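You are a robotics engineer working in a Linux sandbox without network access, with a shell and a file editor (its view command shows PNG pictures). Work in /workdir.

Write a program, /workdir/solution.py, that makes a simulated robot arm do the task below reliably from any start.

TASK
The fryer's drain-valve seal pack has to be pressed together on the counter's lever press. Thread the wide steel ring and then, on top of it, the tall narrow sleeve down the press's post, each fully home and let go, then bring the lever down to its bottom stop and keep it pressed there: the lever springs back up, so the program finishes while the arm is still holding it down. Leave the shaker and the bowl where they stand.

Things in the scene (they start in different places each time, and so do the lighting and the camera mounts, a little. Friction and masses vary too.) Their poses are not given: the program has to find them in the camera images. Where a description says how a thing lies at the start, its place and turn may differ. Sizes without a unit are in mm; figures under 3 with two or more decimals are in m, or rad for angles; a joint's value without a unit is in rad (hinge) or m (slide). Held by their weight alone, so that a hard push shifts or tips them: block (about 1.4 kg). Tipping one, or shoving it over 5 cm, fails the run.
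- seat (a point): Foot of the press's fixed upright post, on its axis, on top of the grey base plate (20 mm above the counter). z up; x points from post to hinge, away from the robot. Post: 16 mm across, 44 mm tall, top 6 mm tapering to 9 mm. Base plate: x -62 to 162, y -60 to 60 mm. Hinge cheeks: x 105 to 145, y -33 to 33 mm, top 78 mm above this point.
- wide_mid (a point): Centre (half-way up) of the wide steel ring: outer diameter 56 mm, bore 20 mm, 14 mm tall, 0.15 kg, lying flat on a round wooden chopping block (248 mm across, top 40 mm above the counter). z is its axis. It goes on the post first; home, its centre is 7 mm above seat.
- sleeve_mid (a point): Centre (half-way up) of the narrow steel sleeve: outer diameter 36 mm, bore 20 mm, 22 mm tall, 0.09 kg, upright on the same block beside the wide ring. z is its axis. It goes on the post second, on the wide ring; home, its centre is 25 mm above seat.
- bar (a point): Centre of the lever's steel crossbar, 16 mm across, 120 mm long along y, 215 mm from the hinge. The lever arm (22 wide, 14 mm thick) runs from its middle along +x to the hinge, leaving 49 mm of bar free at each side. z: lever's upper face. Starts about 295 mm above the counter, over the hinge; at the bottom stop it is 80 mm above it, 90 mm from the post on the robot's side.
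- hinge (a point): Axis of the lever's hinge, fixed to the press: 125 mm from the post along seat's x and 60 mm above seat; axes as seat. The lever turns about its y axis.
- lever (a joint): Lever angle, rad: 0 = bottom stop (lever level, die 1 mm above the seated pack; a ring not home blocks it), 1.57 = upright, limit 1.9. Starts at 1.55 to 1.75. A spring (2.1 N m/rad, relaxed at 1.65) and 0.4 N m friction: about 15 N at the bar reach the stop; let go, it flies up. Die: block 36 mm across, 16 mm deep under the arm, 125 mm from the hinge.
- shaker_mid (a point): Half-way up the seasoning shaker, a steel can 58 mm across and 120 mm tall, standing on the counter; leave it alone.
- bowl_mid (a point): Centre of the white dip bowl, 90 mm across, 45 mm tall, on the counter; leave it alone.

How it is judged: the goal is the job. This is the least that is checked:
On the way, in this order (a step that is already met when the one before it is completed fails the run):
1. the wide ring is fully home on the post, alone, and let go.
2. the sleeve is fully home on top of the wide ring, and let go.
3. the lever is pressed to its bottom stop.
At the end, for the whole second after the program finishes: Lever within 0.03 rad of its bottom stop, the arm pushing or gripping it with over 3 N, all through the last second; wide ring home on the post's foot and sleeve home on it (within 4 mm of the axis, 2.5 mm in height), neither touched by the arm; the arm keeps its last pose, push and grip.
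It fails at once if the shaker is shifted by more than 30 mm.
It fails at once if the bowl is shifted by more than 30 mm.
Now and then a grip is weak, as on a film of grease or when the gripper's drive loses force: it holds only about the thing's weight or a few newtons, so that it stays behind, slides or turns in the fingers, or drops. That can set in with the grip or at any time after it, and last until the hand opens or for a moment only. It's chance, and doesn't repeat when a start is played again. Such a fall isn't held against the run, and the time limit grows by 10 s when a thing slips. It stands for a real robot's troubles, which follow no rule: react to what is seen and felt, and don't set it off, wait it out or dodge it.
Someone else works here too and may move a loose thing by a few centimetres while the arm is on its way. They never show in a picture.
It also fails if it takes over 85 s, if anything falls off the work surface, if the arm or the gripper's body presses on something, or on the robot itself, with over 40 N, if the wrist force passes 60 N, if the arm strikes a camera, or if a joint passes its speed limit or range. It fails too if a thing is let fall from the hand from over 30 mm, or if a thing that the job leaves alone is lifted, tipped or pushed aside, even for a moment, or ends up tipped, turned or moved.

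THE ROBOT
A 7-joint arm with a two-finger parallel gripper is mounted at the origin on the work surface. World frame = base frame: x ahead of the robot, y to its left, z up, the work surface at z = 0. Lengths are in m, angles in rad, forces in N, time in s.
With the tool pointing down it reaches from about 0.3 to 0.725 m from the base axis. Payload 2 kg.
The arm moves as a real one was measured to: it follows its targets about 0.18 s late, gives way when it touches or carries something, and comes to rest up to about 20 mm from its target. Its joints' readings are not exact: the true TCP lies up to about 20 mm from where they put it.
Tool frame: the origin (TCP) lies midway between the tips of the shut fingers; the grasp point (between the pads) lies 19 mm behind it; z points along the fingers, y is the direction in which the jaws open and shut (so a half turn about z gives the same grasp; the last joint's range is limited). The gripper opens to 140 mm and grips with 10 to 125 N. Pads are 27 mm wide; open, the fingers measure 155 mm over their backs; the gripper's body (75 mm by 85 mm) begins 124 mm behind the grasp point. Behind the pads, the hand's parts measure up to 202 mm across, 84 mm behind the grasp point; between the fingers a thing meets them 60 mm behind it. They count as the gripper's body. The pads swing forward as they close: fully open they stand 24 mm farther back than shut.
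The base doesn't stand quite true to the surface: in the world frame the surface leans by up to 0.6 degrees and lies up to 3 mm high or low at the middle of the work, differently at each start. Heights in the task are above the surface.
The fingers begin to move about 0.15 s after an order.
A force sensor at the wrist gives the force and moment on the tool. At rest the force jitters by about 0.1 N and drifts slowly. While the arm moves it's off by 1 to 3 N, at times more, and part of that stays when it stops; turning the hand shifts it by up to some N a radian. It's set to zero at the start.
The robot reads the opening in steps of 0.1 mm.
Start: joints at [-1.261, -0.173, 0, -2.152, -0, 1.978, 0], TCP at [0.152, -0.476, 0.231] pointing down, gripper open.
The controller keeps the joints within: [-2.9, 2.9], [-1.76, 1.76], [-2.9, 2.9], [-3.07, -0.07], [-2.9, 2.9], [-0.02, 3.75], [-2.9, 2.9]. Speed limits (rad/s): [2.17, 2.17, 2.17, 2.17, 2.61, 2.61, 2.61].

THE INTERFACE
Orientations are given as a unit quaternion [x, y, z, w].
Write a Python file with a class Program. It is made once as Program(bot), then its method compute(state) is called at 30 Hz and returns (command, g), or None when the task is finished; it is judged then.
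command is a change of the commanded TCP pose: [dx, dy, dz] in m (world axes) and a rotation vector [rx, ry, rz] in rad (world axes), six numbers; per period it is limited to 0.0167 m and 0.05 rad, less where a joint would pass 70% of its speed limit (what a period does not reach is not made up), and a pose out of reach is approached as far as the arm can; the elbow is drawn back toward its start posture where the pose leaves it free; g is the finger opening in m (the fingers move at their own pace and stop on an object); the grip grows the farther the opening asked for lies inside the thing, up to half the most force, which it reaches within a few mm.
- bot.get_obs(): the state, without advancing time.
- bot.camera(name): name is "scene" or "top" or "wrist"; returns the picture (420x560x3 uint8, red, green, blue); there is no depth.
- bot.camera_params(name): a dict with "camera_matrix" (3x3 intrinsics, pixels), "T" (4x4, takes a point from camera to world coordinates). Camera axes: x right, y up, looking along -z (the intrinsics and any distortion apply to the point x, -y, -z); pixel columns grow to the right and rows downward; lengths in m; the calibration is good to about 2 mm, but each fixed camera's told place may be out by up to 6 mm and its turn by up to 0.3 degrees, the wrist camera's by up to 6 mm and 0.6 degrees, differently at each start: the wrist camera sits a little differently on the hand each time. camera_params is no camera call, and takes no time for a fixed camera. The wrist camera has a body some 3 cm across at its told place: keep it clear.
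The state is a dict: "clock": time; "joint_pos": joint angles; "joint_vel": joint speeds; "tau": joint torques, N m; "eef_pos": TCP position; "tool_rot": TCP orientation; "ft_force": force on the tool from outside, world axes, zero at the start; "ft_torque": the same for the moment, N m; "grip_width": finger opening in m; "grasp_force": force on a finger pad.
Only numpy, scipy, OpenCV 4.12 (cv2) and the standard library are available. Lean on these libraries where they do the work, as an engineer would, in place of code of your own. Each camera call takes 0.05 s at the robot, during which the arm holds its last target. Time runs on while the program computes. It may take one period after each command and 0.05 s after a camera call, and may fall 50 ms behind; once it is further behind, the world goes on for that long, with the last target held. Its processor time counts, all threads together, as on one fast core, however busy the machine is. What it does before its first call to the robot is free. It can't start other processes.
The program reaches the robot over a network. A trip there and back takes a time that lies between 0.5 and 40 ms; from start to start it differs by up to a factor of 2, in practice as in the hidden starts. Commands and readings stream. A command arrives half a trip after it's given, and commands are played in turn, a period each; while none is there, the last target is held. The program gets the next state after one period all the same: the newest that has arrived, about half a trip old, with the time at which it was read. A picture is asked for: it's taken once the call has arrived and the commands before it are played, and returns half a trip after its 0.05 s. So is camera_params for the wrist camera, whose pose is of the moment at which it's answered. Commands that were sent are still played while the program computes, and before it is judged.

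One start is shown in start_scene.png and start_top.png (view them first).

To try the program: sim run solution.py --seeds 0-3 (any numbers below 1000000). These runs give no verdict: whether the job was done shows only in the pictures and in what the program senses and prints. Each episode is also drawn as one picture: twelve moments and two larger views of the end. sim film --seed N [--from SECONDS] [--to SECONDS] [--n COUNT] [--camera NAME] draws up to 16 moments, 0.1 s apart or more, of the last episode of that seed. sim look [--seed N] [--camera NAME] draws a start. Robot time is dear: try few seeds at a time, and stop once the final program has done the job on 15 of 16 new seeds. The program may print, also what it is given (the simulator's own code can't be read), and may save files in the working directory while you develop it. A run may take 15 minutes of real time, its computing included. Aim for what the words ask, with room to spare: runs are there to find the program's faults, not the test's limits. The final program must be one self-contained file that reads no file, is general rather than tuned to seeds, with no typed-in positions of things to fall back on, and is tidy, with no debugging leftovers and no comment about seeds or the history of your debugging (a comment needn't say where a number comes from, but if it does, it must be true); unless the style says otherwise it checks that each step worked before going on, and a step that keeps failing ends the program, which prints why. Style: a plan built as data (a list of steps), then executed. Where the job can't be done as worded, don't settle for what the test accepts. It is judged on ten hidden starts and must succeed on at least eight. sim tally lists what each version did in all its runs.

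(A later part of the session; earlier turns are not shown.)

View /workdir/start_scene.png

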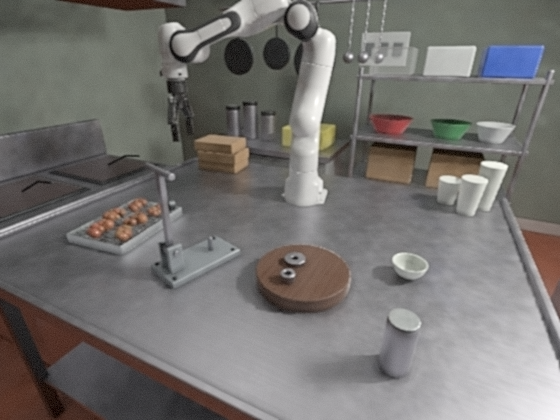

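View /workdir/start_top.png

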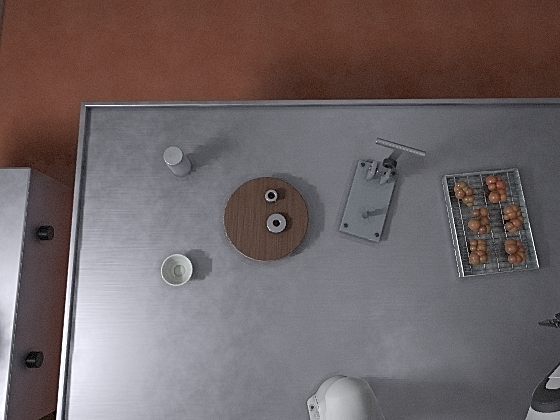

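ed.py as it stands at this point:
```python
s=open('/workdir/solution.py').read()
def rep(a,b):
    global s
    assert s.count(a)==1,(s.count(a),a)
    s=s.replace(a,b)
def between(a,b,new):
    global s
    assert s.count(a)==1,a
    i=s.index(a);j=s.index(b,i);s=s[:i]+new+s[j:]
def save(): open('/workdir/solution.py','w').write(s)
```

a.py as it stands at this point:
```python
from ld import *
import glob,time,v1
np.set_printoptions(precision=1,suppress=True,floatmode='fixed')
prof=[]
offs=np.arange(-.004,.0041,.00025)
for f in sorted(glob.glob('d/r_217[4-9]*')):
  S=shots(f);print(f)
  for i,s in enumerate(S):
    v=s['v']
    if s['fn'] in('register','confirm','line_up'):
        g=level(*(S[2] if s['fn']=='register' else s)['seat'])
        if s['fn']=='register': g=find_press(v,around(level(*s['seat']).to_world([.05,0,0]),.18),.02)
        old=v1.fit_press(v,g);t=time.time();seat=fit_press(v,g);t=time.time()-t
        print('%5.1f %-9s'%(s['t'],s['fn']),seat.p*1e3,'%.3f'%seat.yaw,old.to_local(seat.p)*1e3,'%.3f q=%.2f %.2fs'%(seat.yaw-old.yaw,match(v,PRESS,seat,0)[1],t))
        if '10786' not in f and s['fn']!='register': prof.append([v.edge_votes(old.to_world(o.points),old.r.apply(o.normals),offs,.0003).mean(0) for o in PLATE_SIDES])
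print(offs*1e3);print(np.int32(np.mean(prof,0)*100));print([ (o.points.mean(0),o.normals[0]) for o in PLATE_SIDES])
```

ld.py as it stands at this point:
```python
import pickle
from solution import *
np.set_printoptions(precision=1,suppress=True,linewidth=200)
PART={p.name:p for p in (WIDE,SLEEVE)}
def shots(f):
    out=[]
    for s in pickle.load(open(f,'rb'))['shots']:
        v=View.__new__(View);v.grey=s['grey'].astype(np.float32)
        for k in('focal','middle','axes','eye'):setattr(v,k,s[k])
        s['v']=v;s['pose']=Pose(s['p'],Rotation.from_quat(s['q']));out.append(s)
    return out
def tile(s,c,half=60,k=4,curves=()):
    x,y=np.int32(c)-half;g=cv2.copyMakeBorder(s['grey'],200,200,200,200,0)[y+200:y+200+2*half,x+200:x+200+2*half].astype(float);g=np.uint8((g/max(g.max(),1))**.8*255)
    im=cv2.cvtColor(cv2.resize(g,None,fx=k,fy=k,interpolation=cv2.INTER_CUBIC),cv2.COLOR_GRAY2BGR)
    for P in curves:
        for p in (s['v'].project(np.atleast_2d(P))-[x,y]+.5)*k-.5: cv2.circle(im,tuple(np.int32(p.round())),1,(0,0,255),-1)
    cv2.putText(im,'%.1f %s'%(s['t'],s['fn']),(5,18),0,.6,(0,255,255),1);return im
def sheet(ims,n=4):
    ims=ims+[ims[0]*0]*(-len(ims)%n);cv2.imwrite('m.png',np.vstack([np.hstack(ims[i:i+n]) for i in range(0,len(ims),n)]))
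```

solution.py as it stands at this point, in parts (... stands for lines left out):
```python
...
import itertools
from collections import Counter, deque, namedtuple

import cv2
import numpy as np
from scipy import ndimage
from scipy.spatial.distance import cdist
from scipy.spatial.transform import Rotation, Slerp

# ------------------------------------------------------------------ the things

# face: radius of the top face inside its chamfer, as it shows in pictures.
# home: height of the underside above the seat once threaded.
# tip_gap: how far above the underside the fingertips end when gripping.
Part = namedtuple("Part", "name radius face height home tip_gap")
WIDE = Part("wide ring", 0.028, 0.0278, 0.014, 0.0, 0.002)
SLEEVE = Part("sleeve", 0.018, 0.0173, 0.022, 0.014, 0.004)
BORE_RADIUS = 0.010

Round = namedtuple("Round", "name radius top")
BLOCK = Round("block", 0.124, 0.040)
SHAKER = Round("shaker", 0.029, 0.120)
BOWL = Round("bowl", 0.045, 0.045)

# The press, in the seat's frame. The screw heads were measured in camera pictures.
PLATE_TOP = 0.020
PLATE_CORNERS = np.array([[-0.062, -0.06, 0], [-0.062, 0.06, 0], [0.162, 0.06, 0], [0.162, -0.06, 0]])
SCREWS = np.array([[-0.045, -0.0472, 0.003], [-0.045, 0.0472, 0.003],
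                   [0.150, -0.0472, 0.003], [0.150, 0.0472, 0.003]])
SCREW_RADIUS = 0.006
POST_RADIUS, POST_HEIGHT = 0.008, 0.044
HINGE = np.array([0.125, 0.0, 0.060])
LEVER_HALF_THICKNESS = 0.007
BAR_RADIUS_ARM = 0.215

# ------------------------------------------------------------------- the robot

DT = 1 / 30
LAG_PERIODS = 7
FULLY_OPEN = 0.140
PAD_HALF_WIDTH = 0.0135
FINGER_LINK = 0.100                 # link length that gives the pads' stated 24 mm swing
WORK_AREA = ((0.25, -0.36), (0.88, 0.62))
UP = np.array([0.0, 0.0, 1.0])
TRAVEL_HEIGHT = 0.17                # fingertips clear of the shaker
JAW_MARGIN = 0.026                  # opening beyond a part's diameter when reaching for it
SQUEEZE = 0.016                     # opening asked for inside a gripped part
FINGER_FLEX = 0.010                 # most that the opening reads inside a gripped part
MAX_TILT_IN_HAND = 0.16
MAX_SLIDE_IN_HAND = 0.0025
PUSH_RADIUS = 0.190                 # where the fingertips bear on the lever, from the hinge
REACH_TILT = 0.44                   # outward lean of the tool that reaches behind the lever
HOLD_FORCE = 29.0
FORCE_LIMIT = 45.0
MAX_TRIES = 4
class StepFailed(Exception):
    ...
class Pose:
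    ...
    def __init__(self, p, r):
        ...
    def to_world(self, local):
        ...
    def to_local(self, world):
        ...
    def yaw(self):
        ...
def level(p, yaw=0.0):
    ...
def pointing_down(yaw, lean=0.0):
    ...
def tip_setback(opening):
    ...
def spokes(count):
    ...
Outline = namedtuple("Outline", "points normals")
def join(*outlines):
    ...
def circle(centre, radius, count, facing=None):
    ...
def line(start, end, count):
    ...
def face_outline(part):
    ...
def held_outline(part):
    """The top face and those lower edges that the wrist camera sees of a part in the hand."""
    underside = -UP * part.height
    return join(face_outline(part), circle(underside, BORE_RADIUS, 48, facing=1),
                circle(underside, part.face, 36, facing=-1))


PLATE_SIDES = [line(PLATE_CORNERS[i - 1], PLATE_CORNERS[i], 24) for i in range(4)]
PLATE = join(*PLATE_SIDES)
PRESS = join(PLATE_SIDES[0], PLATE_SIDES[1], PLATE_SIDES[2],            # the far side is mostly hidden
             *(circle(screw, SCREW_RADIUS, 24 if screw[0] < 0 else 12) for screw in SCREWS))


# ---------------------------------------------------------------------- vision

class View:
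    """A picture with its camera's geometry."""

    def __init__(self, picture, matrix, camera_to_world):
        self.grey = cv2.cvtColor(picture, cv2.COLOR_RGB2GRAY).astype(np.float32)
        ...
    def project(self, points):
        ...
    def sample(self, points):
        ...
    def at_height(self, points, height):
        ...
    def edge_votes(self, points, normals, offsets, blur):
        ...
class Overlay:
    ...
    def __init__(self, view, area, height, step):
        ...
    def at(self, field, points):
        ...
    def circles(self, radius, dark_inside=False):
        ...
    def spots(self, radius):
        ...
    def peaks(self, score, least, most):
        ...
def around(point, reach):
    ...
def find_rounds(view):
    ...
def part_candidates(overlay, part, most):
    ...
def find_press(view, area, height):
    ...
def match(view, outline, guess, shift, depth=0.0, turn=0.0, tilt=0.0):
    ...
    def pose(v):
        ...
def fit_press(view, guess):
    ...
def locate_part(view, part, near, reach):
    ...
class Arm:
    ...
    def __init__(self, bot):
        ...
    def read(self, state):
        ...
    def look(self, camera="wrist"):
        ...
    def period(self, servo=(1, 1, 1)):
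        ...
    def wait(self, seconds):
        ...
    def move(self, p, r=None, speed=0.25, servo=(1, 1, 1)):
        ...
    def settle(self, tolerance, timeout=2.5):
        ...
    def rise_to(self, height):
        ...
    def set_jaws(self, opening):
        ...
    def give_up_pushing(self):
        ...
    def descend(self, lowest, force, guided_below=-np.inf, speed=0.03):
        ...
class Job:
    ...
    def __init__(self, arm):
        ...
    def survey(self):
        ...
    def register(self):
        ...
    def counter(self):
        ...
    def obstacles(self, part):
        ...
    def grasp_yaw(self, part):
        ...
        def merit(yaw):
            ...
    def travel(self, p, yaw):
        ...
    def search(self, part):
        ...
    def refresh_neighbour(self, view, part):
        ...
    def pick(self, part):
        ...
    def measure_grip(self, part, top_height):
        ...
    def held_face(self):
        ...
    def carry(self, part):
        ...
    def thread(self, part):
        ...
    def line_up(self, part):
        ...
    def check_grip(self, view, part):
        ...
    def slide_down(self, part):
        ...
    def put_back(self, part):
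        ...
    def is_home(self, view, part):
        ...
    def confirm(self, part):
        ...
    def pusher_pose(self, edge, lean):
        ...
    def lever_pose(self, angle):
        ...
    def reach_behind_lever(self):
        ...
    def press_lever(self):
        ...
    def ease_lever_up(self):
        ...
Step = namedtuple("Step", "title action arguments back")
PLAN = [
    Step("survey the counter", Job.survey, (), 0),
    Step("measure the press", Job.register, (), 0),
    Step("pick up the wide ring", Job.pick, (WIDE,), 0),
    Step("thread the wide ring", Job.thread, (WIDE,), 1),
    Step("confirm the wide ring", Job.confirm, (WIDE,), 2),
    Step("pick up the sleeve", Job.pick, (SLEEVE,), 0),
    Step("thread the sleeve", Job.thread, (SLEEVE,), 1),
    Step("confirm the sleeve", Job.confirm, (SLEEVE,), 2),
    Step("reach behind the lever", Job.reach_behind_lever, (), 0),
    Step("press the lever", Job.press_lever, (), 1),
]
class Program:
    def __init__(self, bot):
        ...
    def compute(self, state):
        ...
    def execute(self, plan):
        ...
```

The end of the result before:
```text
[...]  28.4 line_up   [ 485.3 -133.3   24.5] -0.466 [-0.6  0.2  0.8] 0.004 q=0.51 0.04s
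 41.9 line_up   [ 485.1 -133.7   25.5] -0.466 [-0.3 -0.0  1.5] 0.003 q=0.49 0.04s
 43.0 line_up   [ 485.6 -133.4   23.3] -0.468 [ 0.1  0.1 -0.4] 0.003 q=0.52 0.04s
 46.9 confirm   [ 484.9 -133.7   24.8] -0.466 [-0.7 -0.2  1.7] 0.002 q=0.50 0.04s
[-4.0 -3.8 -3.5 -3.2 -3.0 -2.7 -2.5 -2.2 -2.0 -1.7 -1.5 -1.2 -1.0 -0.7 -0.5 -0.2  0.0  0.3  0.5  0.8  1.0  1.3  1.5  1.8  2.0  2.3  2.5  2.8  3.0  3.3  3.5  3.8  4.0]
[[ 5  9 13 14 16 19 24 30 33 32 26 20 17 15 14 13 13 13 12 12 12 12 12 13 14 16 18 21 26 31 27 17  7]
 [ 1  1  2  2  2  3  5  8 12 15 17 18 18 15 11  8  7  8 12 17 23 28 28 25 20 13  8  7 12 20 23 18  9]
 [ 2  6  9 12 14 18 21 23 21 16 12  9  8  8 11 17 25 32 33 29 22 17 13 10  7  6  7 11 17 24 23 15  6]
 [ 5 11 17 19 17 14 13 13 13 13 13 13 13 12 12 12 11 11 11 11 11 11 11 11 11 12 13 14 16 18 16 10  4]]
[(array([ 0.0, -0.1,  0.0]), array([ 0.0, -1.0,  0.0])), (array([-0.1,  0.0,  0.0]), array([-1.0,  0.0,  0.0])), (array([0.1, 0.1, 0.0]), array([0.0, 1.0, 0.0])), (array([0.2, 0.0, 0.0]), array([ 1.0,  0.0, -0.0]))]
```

```bash
cd /workdir; python - <<'E'
from ed import *
between('PLATE_SIDES = [','# ------------------------------------------------------'+'---------------- vision','''def plate_sides(count):
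    return [line(PLATE_CORNERS[i - 1], PLATE_CORNERS[i], count) for i in range(4)]


PLATE = join(*plate_sides(24))
PRESS = join(*(Outline(side.points + offset * side.normals, side.normals)
               for side, offsets in zip(plate_sides(14), PLATE_CHAMFERS) for offset in offsets),
             *(circle(screw, SCREW_RADIUS, 40 if screw[0] < 0 else 12) for screw in SCREWS))


''')
rep("SCREW_RADIUS = 0.006\n","""SCREW_RADIUS = 0.006
# Where the two edges of the chamfer show, outward from the right, near and left side.
PLATE_CHAMFERS = ((-0.002, 0.0003), (-0.0012, 0.0014), (-0.0023, 0.0005))
""")
rep("The screw heads were measured","Screws and chamfers were measured")
save()
E
sed -i '/prof/d' a.py; python a.py
```

```text
d/r_217446_9004.pkl
  2.8 register  [554.9 -86.0  29.2] -0.549 [ 0.4 -0.5  1.6] -0.003 q=0.43 0.07s
 14.0 line_up   [553.2 -83.7  25.4] -0.544 [-0.0  0.0  0.3] 0.002 q=0.51 0.07s
 15.2 line_up   [553.3 -83.0  25.8] -0.545 [ 0.1 -0.0 -0.3] 0.002 q=0.55 0.07s
 19.4 confirm   [553.0 -83.6  25.6] -0.547 [-0.0  0.0 -0.1] -0.000 q=0.52 0.06s
 29.9 line_up   [553.1 -83.5  26.1] -0.548 [-0.1 -0.0  0.5] 0.002 q=0.55 0.06s
 30.9 line_up   [553.6 -83.6  26.1] -0.548 [ 0.2 -0.2  0.4] 0.001 q=0.53 0.06s
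 34.8 confirm   [553.4 -83.9  25.7] -0.546 [ 0.1 -0.1  0.4] 0.001 q=0.52 0.06s
d/r_217541_10788.pkl
  2.5 register  [ 485.4 -128.1   22.7] -0.081 [ 0.3 -0.1 -0.6] 0.001 q=0.44 0.05s
 12.5 line_up   [ 484.8 -126.1   27.4] -0.085 [-0.1 -0.0 -0.2] 0.001 q=0.55 0.06s
 13.6 line_up   [ 485.1 -125.5   27.1] -0.081 [-0.1  0.1  0.2] 0.003 q=0.60 0.06s
 17.8 confirm   [ 484.8 -125.9   26.5] -0.081 [-0.0  0.0 -1.3] 0.002 q=0.55 0.06s
 27.6 line_up   [ 484.9 -125.8   27.3] -0.081 [-0.1 -0.2 -0.2] 0.001 q=0.58 0.06s
 28.6 line_up   [ 484.9 -125.5   27.5] -0.081 [-0.3  0.1  1.1] 0.004 q=0.53 0.06s
 32.4 confirm   [ 484.9 -126.0   27.0] -0.082 [ 0.0 -0.1 -0.6] 0.000 q=0.59 0.06s
d/r_217543_10790.pkl
  2.6 register  [ 504.2 -178.3   26.7] -0.421 [-1.0 -0.2  3.3] 0.000 q=0.42 0.05s
 12.3 line_up   [ 505.5 -175.2   21.3] -0.414 [-0.1  0.1 -0.1] 0.002 q=0.50 0.05s
 13.5 line_up   [ 505.6 -174.8   19.8] -0.415 [-0.0  0.5 -2.7] -0.000 q=0.48 0.05s
 17.7 confirm   [ 505.5 -175.4   20.2] -0.417 [ 0.2  0.0 -0.9] 0.001 q=0.49 0.05s
 28.0 line_up   [ 505.6 -175.8   19.3] -0.422 [ 0.1 -0.2 -0.5] -0.001 q=0.47 0.05s
 29.1 line_up   [ 505.8 -174.9   19.8] -0.419 [ 0.0 -0.1 -0.8] -0.000 q=0.54 0.05s
 32.7 confirm   [ 505.6 -175.3   19.2] -0.416 [ 0.1  0.3 -0.9] 0.005 q=0.47 0.05s
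d/r_217549_10787.pkl
  2.7 register  [471.4 -80.9  23.6] -0.518 [-0.3 -0.4  0.6] 0.002 q=0.46 0.06s
 12.9 line_up   [471.6 -80.5  21.7] -0.524 [ 0.1 -0.2 -0.3] -0.003 q=0.53 0.06s
 14.0 line_up   [471.6 -79.9  21.5] -0.524 [ 0.4 -0.3 -0.8] -0.005 q=0.52 0.06s
 18.0 confirm   [471.7 -80.0  23.0] -0.515 [0.1 0.1 0.6] 0.004 q=0.51 0.07s
 28.1 line_up   [471.4 -80.0  23.2] -0.519 [-0.0 -0.2  0.4] 0.001 q=0.57 0.06s
 29.1 line_up   [471.4 -79.6  23.3] -0.517 [ 0.1 -0.0  1.1] 0.002 q=0.54 0.06s
 32.7 confirm   [471.4 -80.0  24.4] -0.516 [-0.0 -0.1  1.0] 0.003 q=0.49 0.06s
d/r_217600_10786.pkl
  2.6 register  [ 519.1 -144.8   28.0] -0.101 [ 0.0 -0.5  4.9] -0.032 q=0.40 0.05s
 11.8 line_up   [ 520.1 -137.9   26.9] -0.101 [ 1.3 -1.4  6.8] -0.048 q=0.47 0.05s
 13.2 line_up   [ 520.4 -136.3   24.9] -0.087 [ 1.4 -0.2  4.7] -0.034 q=0.44 0.05s
 17.3 confirm   [ 520.2 -136.6   25.0] -0.086 [ 1.2 -0.0  6.2] -0.037 q=0.43 0.05s
 25.2 line_up   [ 519.9 -137.7   22.7] -0.094 [ 0.8 -1.1  4.0] -0.035 q=0.46 0.05s
 26.9 line_up   [ 520.4 -136.9   22.5] -0.081 [ 1.2 -0.8  2.7] -0.028 q=0.46 0.04s
 31.0 confirm   [ 519.9 -138.2   22.6] -0.089 [ 3.5  1.5 -2.3] 0.003 q=0.43 0.05s
 33.5 confirm   [ 520.5 -137.9   25.3] -0.086 [ 1.1 -0.5  4.5] -0.034 q=0.43 0.05s
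 35.8 confirm   [ 520.5 -138.8   23.5] -0.092 [ 0.4 -0.5  2.2] -0.014 q=0.45 0.06s
 45.9 line_up   [ 520.1 -138.2   23.6] -0.091 [ 3.7  1.0 -1.5] -0.003 q=0.43 0.05s
 46.8 line_up   [ 520.4 -137.9   25.6] -0.096 [0.0 0.3 5.9] -0.012 q=0.50 0.05s
 47.6 line_up   [ 520.3 -137.5   25.7] -0.095 [-0.6  0.9  7.6] 0.000 q=0.47 0.05s
 51.1 confirm   [ 519.6 -138.2   23.1] -0.091 [-0.0 -0.1  5.1] -0.005 q=0.44 0.05s
d/r_217615_14077.pkl
  2.6 register  [465.4 -86.3  32.2] -0.489 [ 0.2 -0.2  0.9] 0.001 q=0.44 0.06s
 12.7 line_up   [464.7 -84.7  26.4] -0.484 [ 0.0 -0.0  1.0] 0.004 q=0.48 0.07s
 13.9 line_up   [464.6 -84.1  26.3] -0.485 [-0.2 -0.0  0.5] -0.000 q=0.48 0.07s
 17.9 confirm   [464.4 -84.7  26.3] -0.483 [-0.3  0.0  0.7] 0.003 q=0.47 0.07s
 28.1 line_up   [464.5 -84.9  26.5] -0.483 [0.0 0.1 1.0] 0.006 q=0.52 0.07s
 30.1 line_up   [464.3 -84.3  26.3] -0.485 [-0.1  0.0  0.7] 0.004 q=0.52 0.06s
 33.8 confirm   [464.5 -84.8  26.4] -0.486 [ 0.1 -0.1  0.8] 0.001 q=0.47 0.07s
d/r_217639_14030.pkl
  2.6 register  [ 485.6 -134.9   19.6] -0.467 [-0.3  0.5  0.4] 0.004 q=0.45 0.05s
 11.6 line_up   [ 485.6 -133.8   23.0] -0.466 [ 0.0 -0.1  0.1] 0.001 q=0.54 0.05s
 12.8 line_up   [ 485.3 -133.5   24.0] -0.466 [-0.2  0.1  0.2] 0.005 q=0.51 0.05s
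 17.1 confirm   [ 485.2 -133.9   23.3] -0.463 [-0.0  0.4 -0.6] 0.007 q=0.55 0.05s
 27.3 line_up   [ 486.0 -134.1   22.9] -0.468 [ 0.2  0.1 -0.7] 0.002 q=0.56 0.05s
 28.4 line_up   [ 485.8 -133.9   23.6] -0.468 [ 0.1 -0.1 -0.1] 0.002 q=0.52 0.05s
 41.9 line_up   [ 485.6 -133.6   22.7] -0.467 [ 0.1  0.2 -1.2] 0.002 q=0.55 0.05s
 43.0 line_up   [ 485.7 -133.5   23.0] -0.469 [ 0.2  0.1 -0.7] 0.002 q=0.60 0.05s
 46.9 confirm   [ 485.5 -133.8   23.2] -0.466 [-0.1 -0.1  0.2] 0.002 q=0.54 0.05s
```

```bash
cd /workdir; cat > a.py <<'E'
from ld import *
import glob,time,v1
np.set_printoptions(precision=2,suppress=True,floatmode='fixed')
for f in sorted(glob.glob('d/r_217[4-9]*')):
  S=shots(f);print(f);last=None
  for i,s in enumerate(S):
    v=s['v']
    if s['fn']=='line_up':
        part=last=PART[s['held']];g=Pose(s['pose'].to_world(s['in_hand']),s['pose'].r*Rotation.from_euler('x',np.pi));o=held_outline(part)
        def test(g):
            a=match(v,o,g,.0015,tilt=.06)[1];p,b=match(v,o,g,.006,tilt=.6);return a,b,a/b
        print('%5.1f held %-9s'%(s['t'],part.name),np.array(test(g)),' wrong:',np.array([test(Pose(g.to_world(d),g.r*Rotation.from_euler('y',t)))[::2] for d,t in (([0,0,.011],0),([.004,0,0],0),([-.002,0,0],-.3),([.002,0,0],.3))]).ravel())
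    if s['fn']=='confirm':
        seat=fit_press(v,level(*s['seat']));out=[]
        for part in (WIDE,SLEEVE):
            h=Pose(seat.to_world(UP*(part.home+part.height)),seat.r);p,q=match(v,face_outline(part),h,.004);out+=[q,*h.to_local(p.p)[:2]*1e3]
        print('%5.1f home %-9s'%(s['t'],last.name),np.array(out),'chance press %.2f'%match(v,PRESS,level(seat.p+[.03,.03,0],seat.yaw),.0036,.012,.036)[1])
    if s['fn']=='register':
        seat=fit_press(v,level(*S[2]['seat']));print('  empty',[round(match(v,face_outline(p),Pose(seat.to_world(UP*(p.home+p.height)),seat.r),.004)[1],2) for p in (WIDE,SLEEVE)])
    if s['fn'] in('search','pick','measure_grip'):
        o=[]
        for part in (WIDE,SLEEVE):
            near=s['parts'][part.name];ov=Overlay(v,around(near,.06+part.radius),near[2],.0015)
            r=[match(v,face_outline(part),level(c),.0024,.036) for c in part_candidates(ov,part,3)];old=v1.locate_part
            o.append((np.array([x[1] for x in r]),np.round((r[0][0].p-near)*1e3,1) if r else None))
        print('%5.1f %-12s'%(s['t'],s['fn']),*o[0],*o[1])
E
python a.py
```

```text
d/r_217446_9004.pkl
  empty [np.float64(0.17), np.float64(0.23)]
  5.4 search       [0.59 0.34 0.32] [4.20 9.00 8.40] [0.54 0.35 0.42] [ 3.70 13.50 12.60]
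  6.9 pick         [0.72 0.31 0.39] [-2.00  1.50  1.40] [0.64 0.53 0.33] [-1.30  0.60 -1.30]
 10.9 measure_grip [0.65 0.50 0.39] [1.70 5.00 3.10] [0.68 0.45 0.45] [-1.90  1.60 -1.20]
 14.0 held wide ring [0.61 0.60 1.02]  wrong: [0.44 0.98 0.46 0.77 0.52 0.84 0.37 0.66]
 15.2 held wide ring [0.59 0.57 1.04]  wrong: [0.46 1.08 0.45 0.78 0.54 0.92 0.38 0.69]
 19.4 home wide ring [0.52 1.31 0.42 0.29 2.31 3.28] chance press 0.12
 21.9 search       [0.25 0.28 0.37] [ -9.10  55.40 -13.60] [0.60 0.39 0.29] [-5.40 -1.80 13.00]
 22.9 pick         [0.30 0.28 0.32] [-17.60  94.00  17.10] [0.64 0.43 0.46] [-2.40  1.40  3.20]
 27.2 measure_grip [0.31 0.24 0.31] [32.60 68.80 -6.70] [0.60 0.49 0.53] [1.10 3.90 0.40]
 29.9 held sleeve    [0.63 0.65 0.97]  wrong: [0.44 0.94 0.45 0.68 0.60 0.91 0.41 0.66]
 30.9 held sleeve    [0.60 0.65 0.93]  wrong: [0.44 0.96 0.43 0.67 0.59 0.89 0.43 0.71]
 34.8 home sleeve    [0.47 1.43 1.24 0.55 0.76 0.09] chance press 0.17
d/r_217541_10788.pkl
  empty [np.float64(0.14), np.float64(0.2)]
  4.4 search       [0.67 0.31 0.37] [2.10 4.10 2.80] [0.64 0.48 0.31] [2.20 2.00 3.30]
  5.9 pick         [0.87 0.43 0.43] [-2.30  1.50  2.80] [0.69 0.43 0.43] [-1.30  0.70  2.80]
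  9.6 measure_grip [0.80 0.49 0.44] [0.00 1.50 3.20] [0.76 0.44] [-2.50  2.50  1.40]
 12.5 held wide ring [0.60 0.63 0.96]  wrong: [0.42 0.91 0.41 0.65 0.56 0.87 0.36 0.60]
 13.6 held wide ring [0.57 0.63 0.91]  wrong: [0.46 1.03 0.38 0.62 0.59 0.95 0.41 0.70]
 17.8 home wide ring [ 0.58  1.68 -0.24  0.30  2.66  2.20] chance press 0.18
 20.2 search       [0.29 0.33 0.49] [-36.00  55.10  -2.00] [0.62 0.40 0.37] [-3.20  1.50 19.50]
 21.4 pick         [0.31 0.28 0.34] [-44.20  83.60  25.00] [0.71 0.51 0.51] [-2.30  0.90  2.80]
 25.1 measure_grip [0.21 0.24 0.19] [-28.40  60.60   7.60] [0.67 0.57 0.56] [-0.60  2.30  1.30]
 27.6 held sleeve    [0.57 0.58 0.99]  wrong: [0.41 0.82 0.36 0.62 0.47 0.80 0.42 0.76]
 28.6 held sleeve    [0.58 0.59 1.00]  wrong: [0.42 0.85 0.37 0.62 0.47 0.94 0.40 0.69]
 32.4 home sleeve    [ 0.52  1.88 -0.06  0.67  1.12  0.73] chance press 0.20
d/r_217543_10790.pkl
  empty [np.float64(0.18), np.float64(0.2)]
  4.4 search       [0.61 0.20 0.29] [4.30 7.00 6.00] [0.57 0.40 0.29] [ 1.30  2.80 16.60]
  5.9 pick         [0.77 0.56 0.34] [-1.10  2.00  1.40] [0.66 0.57 0.42] [-3.30  1.10  4.20]
  9.9 measure_grip [0.74 0.38 0.53] [-1.20  1.00  3.10] [0.67 0.39 0.47] [-3.20  3.60  0.40]
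 12.3 held wide ring [0.57 0.57 1.00]  wrong: [0.42 1.00 0.43 0.76 0.54 0.93 0.40 0.74]
 13.5 held wide ring [0.57 0.57 1.00]  wrong: [0.46 1.01 0.42 0.72 0.56 1.00 0.38 0.68]
 17.7 home wide ring [ 0.65  1.40 -0.26  0.28  3.19  0.30] chance press 0.16
 20.2 search       [0.29 0.30 0.27] [-14.00  66.10  -7.10] [0.62 0.41 0.28] [-1.30  2.20  6.00]
 21.2 pick         [0.25 0.22 0.16] [-15.90  82.00  15.30] [0.70 0.45 0.28] [-2.70  1.80  4.60]
 25.4 measure_grip [0.27 0.28] [46.40 82.30 21.40] [0.61 0.47 0.48] [-0.90  2.20  1.30]
 28.0 held sleeve    [0.61 0.64 0.96]  wrong: [0.45 0.86 0.39 0.61 0.54 0.83 0.40 0.67]
 29.1 held sleeve    [0.59 0.62 0.96]  wrong: [0.39 0.81 0.39 0.62 0.53 0.81 0.39 0.65]
 32.7 home sleeve    [ 0.48  1.74 -0.11  0.61  0.86  0.56] chance press 0.16
d/r_217549_10787.pkl
  empty [np.float64(0.16), np.float64(0.19)]
  4.7 search       [0.62 0.33 0.23] [5.70 7.80 7.00] [0.43 0.48 0.38] [ 1.20 12.70 14.20]
  6.2 pick         [0.72 0.38 0.41] [-1.90  1.10  0.00] [0.42 0.50 0.46] [ 19.70 -51.80  -5.30]
 10.0 measure_grip [0.71 0.44 0.41] [3.40 5.50 1.30] [0.38 0.38 0.45] [-48.00  68.40   0.00]
 12.9 held wide ring [0.56 0.56 1.00]  wrong: [0.43 1.02 0.39 0.70 0.54 0.95 0.38 0.70]
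 14.0 held wide ring [0.57 0.59 0.97]  wrong: [0.45 1.08 0.38 0.67 0.56 0.99 0.37 0.66]
 18.0 home wide ring [ 0.59  1.16  0.23  0.26  3.41 -0.28] chance press 0.13
 20.4 search       [0.26 0.40 0.27] [-20.00  67.30  -4.10] [0.61 0.41 0.39] [-4.30  0.10 14.80]
 21.6 pick         [0.25 0.23 0.42] [-16.70  73.00  -7.20] [0.62 0.39 0.41] [-2.40  0.50  3.20]
 25.6 measure_grip [0.20 0.26 0.16] [-11.10  58.60 -16.80] [0.63 0.33 0.40] [0.40 5.00 1.30]
 28.1 held sleeve    [0.61 0.63 0.98]  wrong: [0.38 0.65 0.41 0.65 0.57 0.90 0.43 0.71]
 29.1 held sleeve    [0.62 0.63 0.97]  wrong: [0.42 0.79 0.39 0.61 0.55 0.85 0.44 0.72]
 32.7 home sleeve    [0.48 1.53 0.44 0.64 0.62 0.53] chance press 0.15
d/r_217600_10786.pkl
  empty [np.float64(0.19), np.float64(0.23)]
  4.4 search       [0.61 0.29 0.30] [1.90 4.00 8.40] [0.52 0.36 0.46] [-6.00  2.60 22.50]
  5.7 pick         [0.74 0.36 0.27] [-1.50  1.70  1.80] [0.57 0.40 0.43] [-5.30  2.40  5.60]
  9.4 measure_grip [0.71 0.37 0.24] [-1.20 -4.50  3.20] [0.49 0.26 0.36] [-22.80   3.00  24.40]
 11.8 held wide ring [0.65 0.59 1.10]  wrong: [0.39 0.88 0.36 0.54 0.60 0.93 0.42 0.67]
 13.2 held wide ring [0.66 0.58 1.14]  wrong: [0.43 0.96 0.38 0.56 0.58 0.89 0.38 0.60]
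 17.3 home wide ring [ 0.66  2.35 -0.60  0.24  4.20 -2.10] chance press 0.17
 18.6 search       [0.70 0.26 0.26] [ 3.30 -3.70  6.10] [0.62 0.37 0.24] [-5.50 -9.50 -0.70]
 20.2 pick         [0.65 0.27 0.21] [-0.90  2.70  1.40] [0.33 0.30 0.24] [-28.90 -36.30  12.80]
 23.9 measure_grip [0.64 0.30 0.18] [-2.20  0.30  3.20] [0.23 0.29 0.15] [ -2.40 -44.70 -11.30]
 25.2 held wide ring [0.62 0.61 1.02]  wrong: [0.40 0.92 0.38 0.62 0.58 0.99 0.35 0.60]
 26.9 held wide ring [0.62 0.59 1.04]  wrong: [0.45 0.96 0.39 0.66 0.60 1.00 0.39 0.68]
 31.0 home wide ring [ 0.64  2.85 -0.12  0.25  3.59  4.18] chance press 0.20
 32.4 search       [0.68 0.21 0.22] [ 2.40 -4.70  7.50] [0.60 0.41 0.19] [-5.20 -8.30  9.90]
 33.5 home wide ring [ 0.64  2.23 -0.99  0.27  2.59  3.49] chance press 0.18
 34.7 search       [0.69 0.25 0.23] [ 3.20 -0.40  3.30] [0.58 0.36 0.21] [-2.50 -4.60  4.90]
 35.8 home wide ring [0.62 2.52 0.02 0.24 2.99 4.13] chance press 0.22
 38.2 search       [0.38 0.24 0.32] [  4.10  -6.50 -22.70] [0.59 0.37 0.46] [-0.30  3.40 13.00]
 39.2 pick         [0.25 0.34 0.50] [-40.20  43.70 -29.10] [0.67 0.40 0.51] [-1.70  1.40  2.70]
 43.0 measure_grip [0.25 0.20 0.18] [-39.50  51.20 -19.20] [0.67 0.37 0.35] [-1.40 -1.00  1.80]
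 45.9 held sleeve    [0.60 0.60 1.00]  wrong: [0.47 0.90 0.37 0.61 0.47 0.77 0.37 0.66]
 46.8 held sleeve    [0.62 0.62 1.00]  wrong: [0.46 0.96 0.35 0.59 0.47 0.76 0.40 0.72]
 47.6 held sleeve    [0.65 0.63 1.02]  wrong: [0.48 0.94 0.36 0.58 0.49 0.75 0.42 0.72]
 51.1 home sleeve    [ 0.54  3.06 -0.09  0.59  2.21  1.01] chance press 0.20
d/r_217615_14077.pkl
  empty [np.float64(0.16), np.float64(0.19)]
  4.6 search       [0.57 0.20 0.28] [9.00 9.30 7.00] [0.56 0.22 0.29] [-1.60 10.50 21.40]
  6.1 pick         [0.69 0.37 0.37] [-2.00  2.30  1.40] [0.63 0.30 0.35] [-1.20  2.60 -1.50]
 10.0 measure_grip [0.70 0.47 0.29] [1.90 6.50 3.10] [0.31 0.31 0.32] [-21.40  14.80 -11.30]
 12.7 held wide ring [0.50 0.51 0.98]  wrong: [0.45 1.00 0.44 0.87 0.49 0.95 0.34 0.71]
 13.9 held wide ring [0.46 0.50 0.93]  wrong: [0.46 0.99 0.45 0.91 0.48 0.95 0.36 0.81]
 17.9 home wide ring [ 0.57  1.64  0.08  0.31  4.51 -1.13] chance press 0.15
 20.4 search       [0.19 0.44 0.21] [-13.70  58.70 -12.50] [0.58 0.34 0.26] [ 1.00 -3.50 -4.20]
 21.4 pick         [0.17 0.19 0.23] [-10.10  51.40 -23.50] [0.64 0.39 0.40] [-2.60  1.30  3.20]
 25.6 measure_grip [] None [0.52 0.40 0.39] [ 5.50  1.70 -9.80]
 28.1 held sleeve    [0.54 0.49 1.10]  wrong: [0.41 0.83 0.37 0.67 0.51 0.91 0.40 0.75]
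 30.1 held sleeve    [0.55 0.57 0.95]  wrong: [0.44 1.00 0.39 0.69 0.47 0.81 0.40 0.73]
 33.8 home sleeve    [ 0.48  1.28  0.43  0.54  0.74 -0.03] chance press 0.17
d/r_217639_14030.pkl
  empty [np.float64(0.2), np.float64(0.2)]
  4.5 search       [0.58 0.47 0.45] [2.70 8.80 5.60] [0.57 0.64 0.57] [-15.40  -7.10   0.90]
  5.5 pick         [0.73 0.45 0.54] [-1.50  2.30  1.40] [0.64 0.56 0.55] [  5.90   2.00 -14.80]
  9.2 measure_grip [0.75 0.61 0.57] [1.50 5.40 1.40] [0.57 0.55 0.56] [-17.70 -10.40 -24.40]
 11.6 held wide ring [0.56 0.56 1.00]  wrong: [0.44 0.99 0.38 0.67 0.52 0.90 0.40 0.73]
 12.8 held wide ring [0.60 0.57 1.04]  wrong: [0.45 1.01 0.39 0.68 0.53 0.90 0.40 0.72]
 17.1 home wide ring [ 0.62  1.91  0.36  0.30  4.55 -0.89] chance press 0.23
 19.6 search       [0.36 0.42 0.37] [ -5.60 -35.90 -18.60] [0.53 0.50 0.52] [ 5.00 -0.60  1.40]
 20.6 pick         [0.40 0.36 0.33] [  5.40 -22.00 -21.00] [0.65 0.50 0.58] [-1.40  1.40  2.80]
 24.8 measure_grip [0.24 0.21 0.27] [-17.00  54.40 -10.60] [0.68 0.61 0.51] [-1.20  2.60  1.30]
 27.3 held sleeve    [0.58 0.58 1.01]  wrong: [0.40 0.62 0.44 0.74 0.55 1.11 0.44 0.80]
 28.4 held sleeve    [0.56 0.54 1.03]  wrong: [0.38 0.61 0.41 0.74 0.56 1.19 0.45 0.83]
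 34.6 search       [0.46 0.38 0.32] [ 5.00 -4.00 -6.30] [0.55 0.55 0.58] [-5.00  0.00  7.50]
 35.7 pick         [0.51 0.39 0.29] [-0.10 11.40  9.90] [0.60 0.55 0.52] [-1.90  1.00  1.80]
 39.6 measure_grip [0.48 0.34 0.48] [-4.80  4.20 -3.40] [0.68 0.63 0.64] [ 0.60  2.90 -0.40]
 41.9 held sleeve    [0.55 0.56 0.99]  wrong: [0.40 0.62 0.41 0.73 0.55 1.03 0.42 0.84]
 43.0 held sleeve    [0.56 0.53 1.06]  wrong: [0.41 0.65 0.40 0.73 0.54 0.96 0.45 0.83]
 46.9 home sleeve    [ 0.49  2.48  0.17  0.67  1.07 -0.36] chance press 0.20
```

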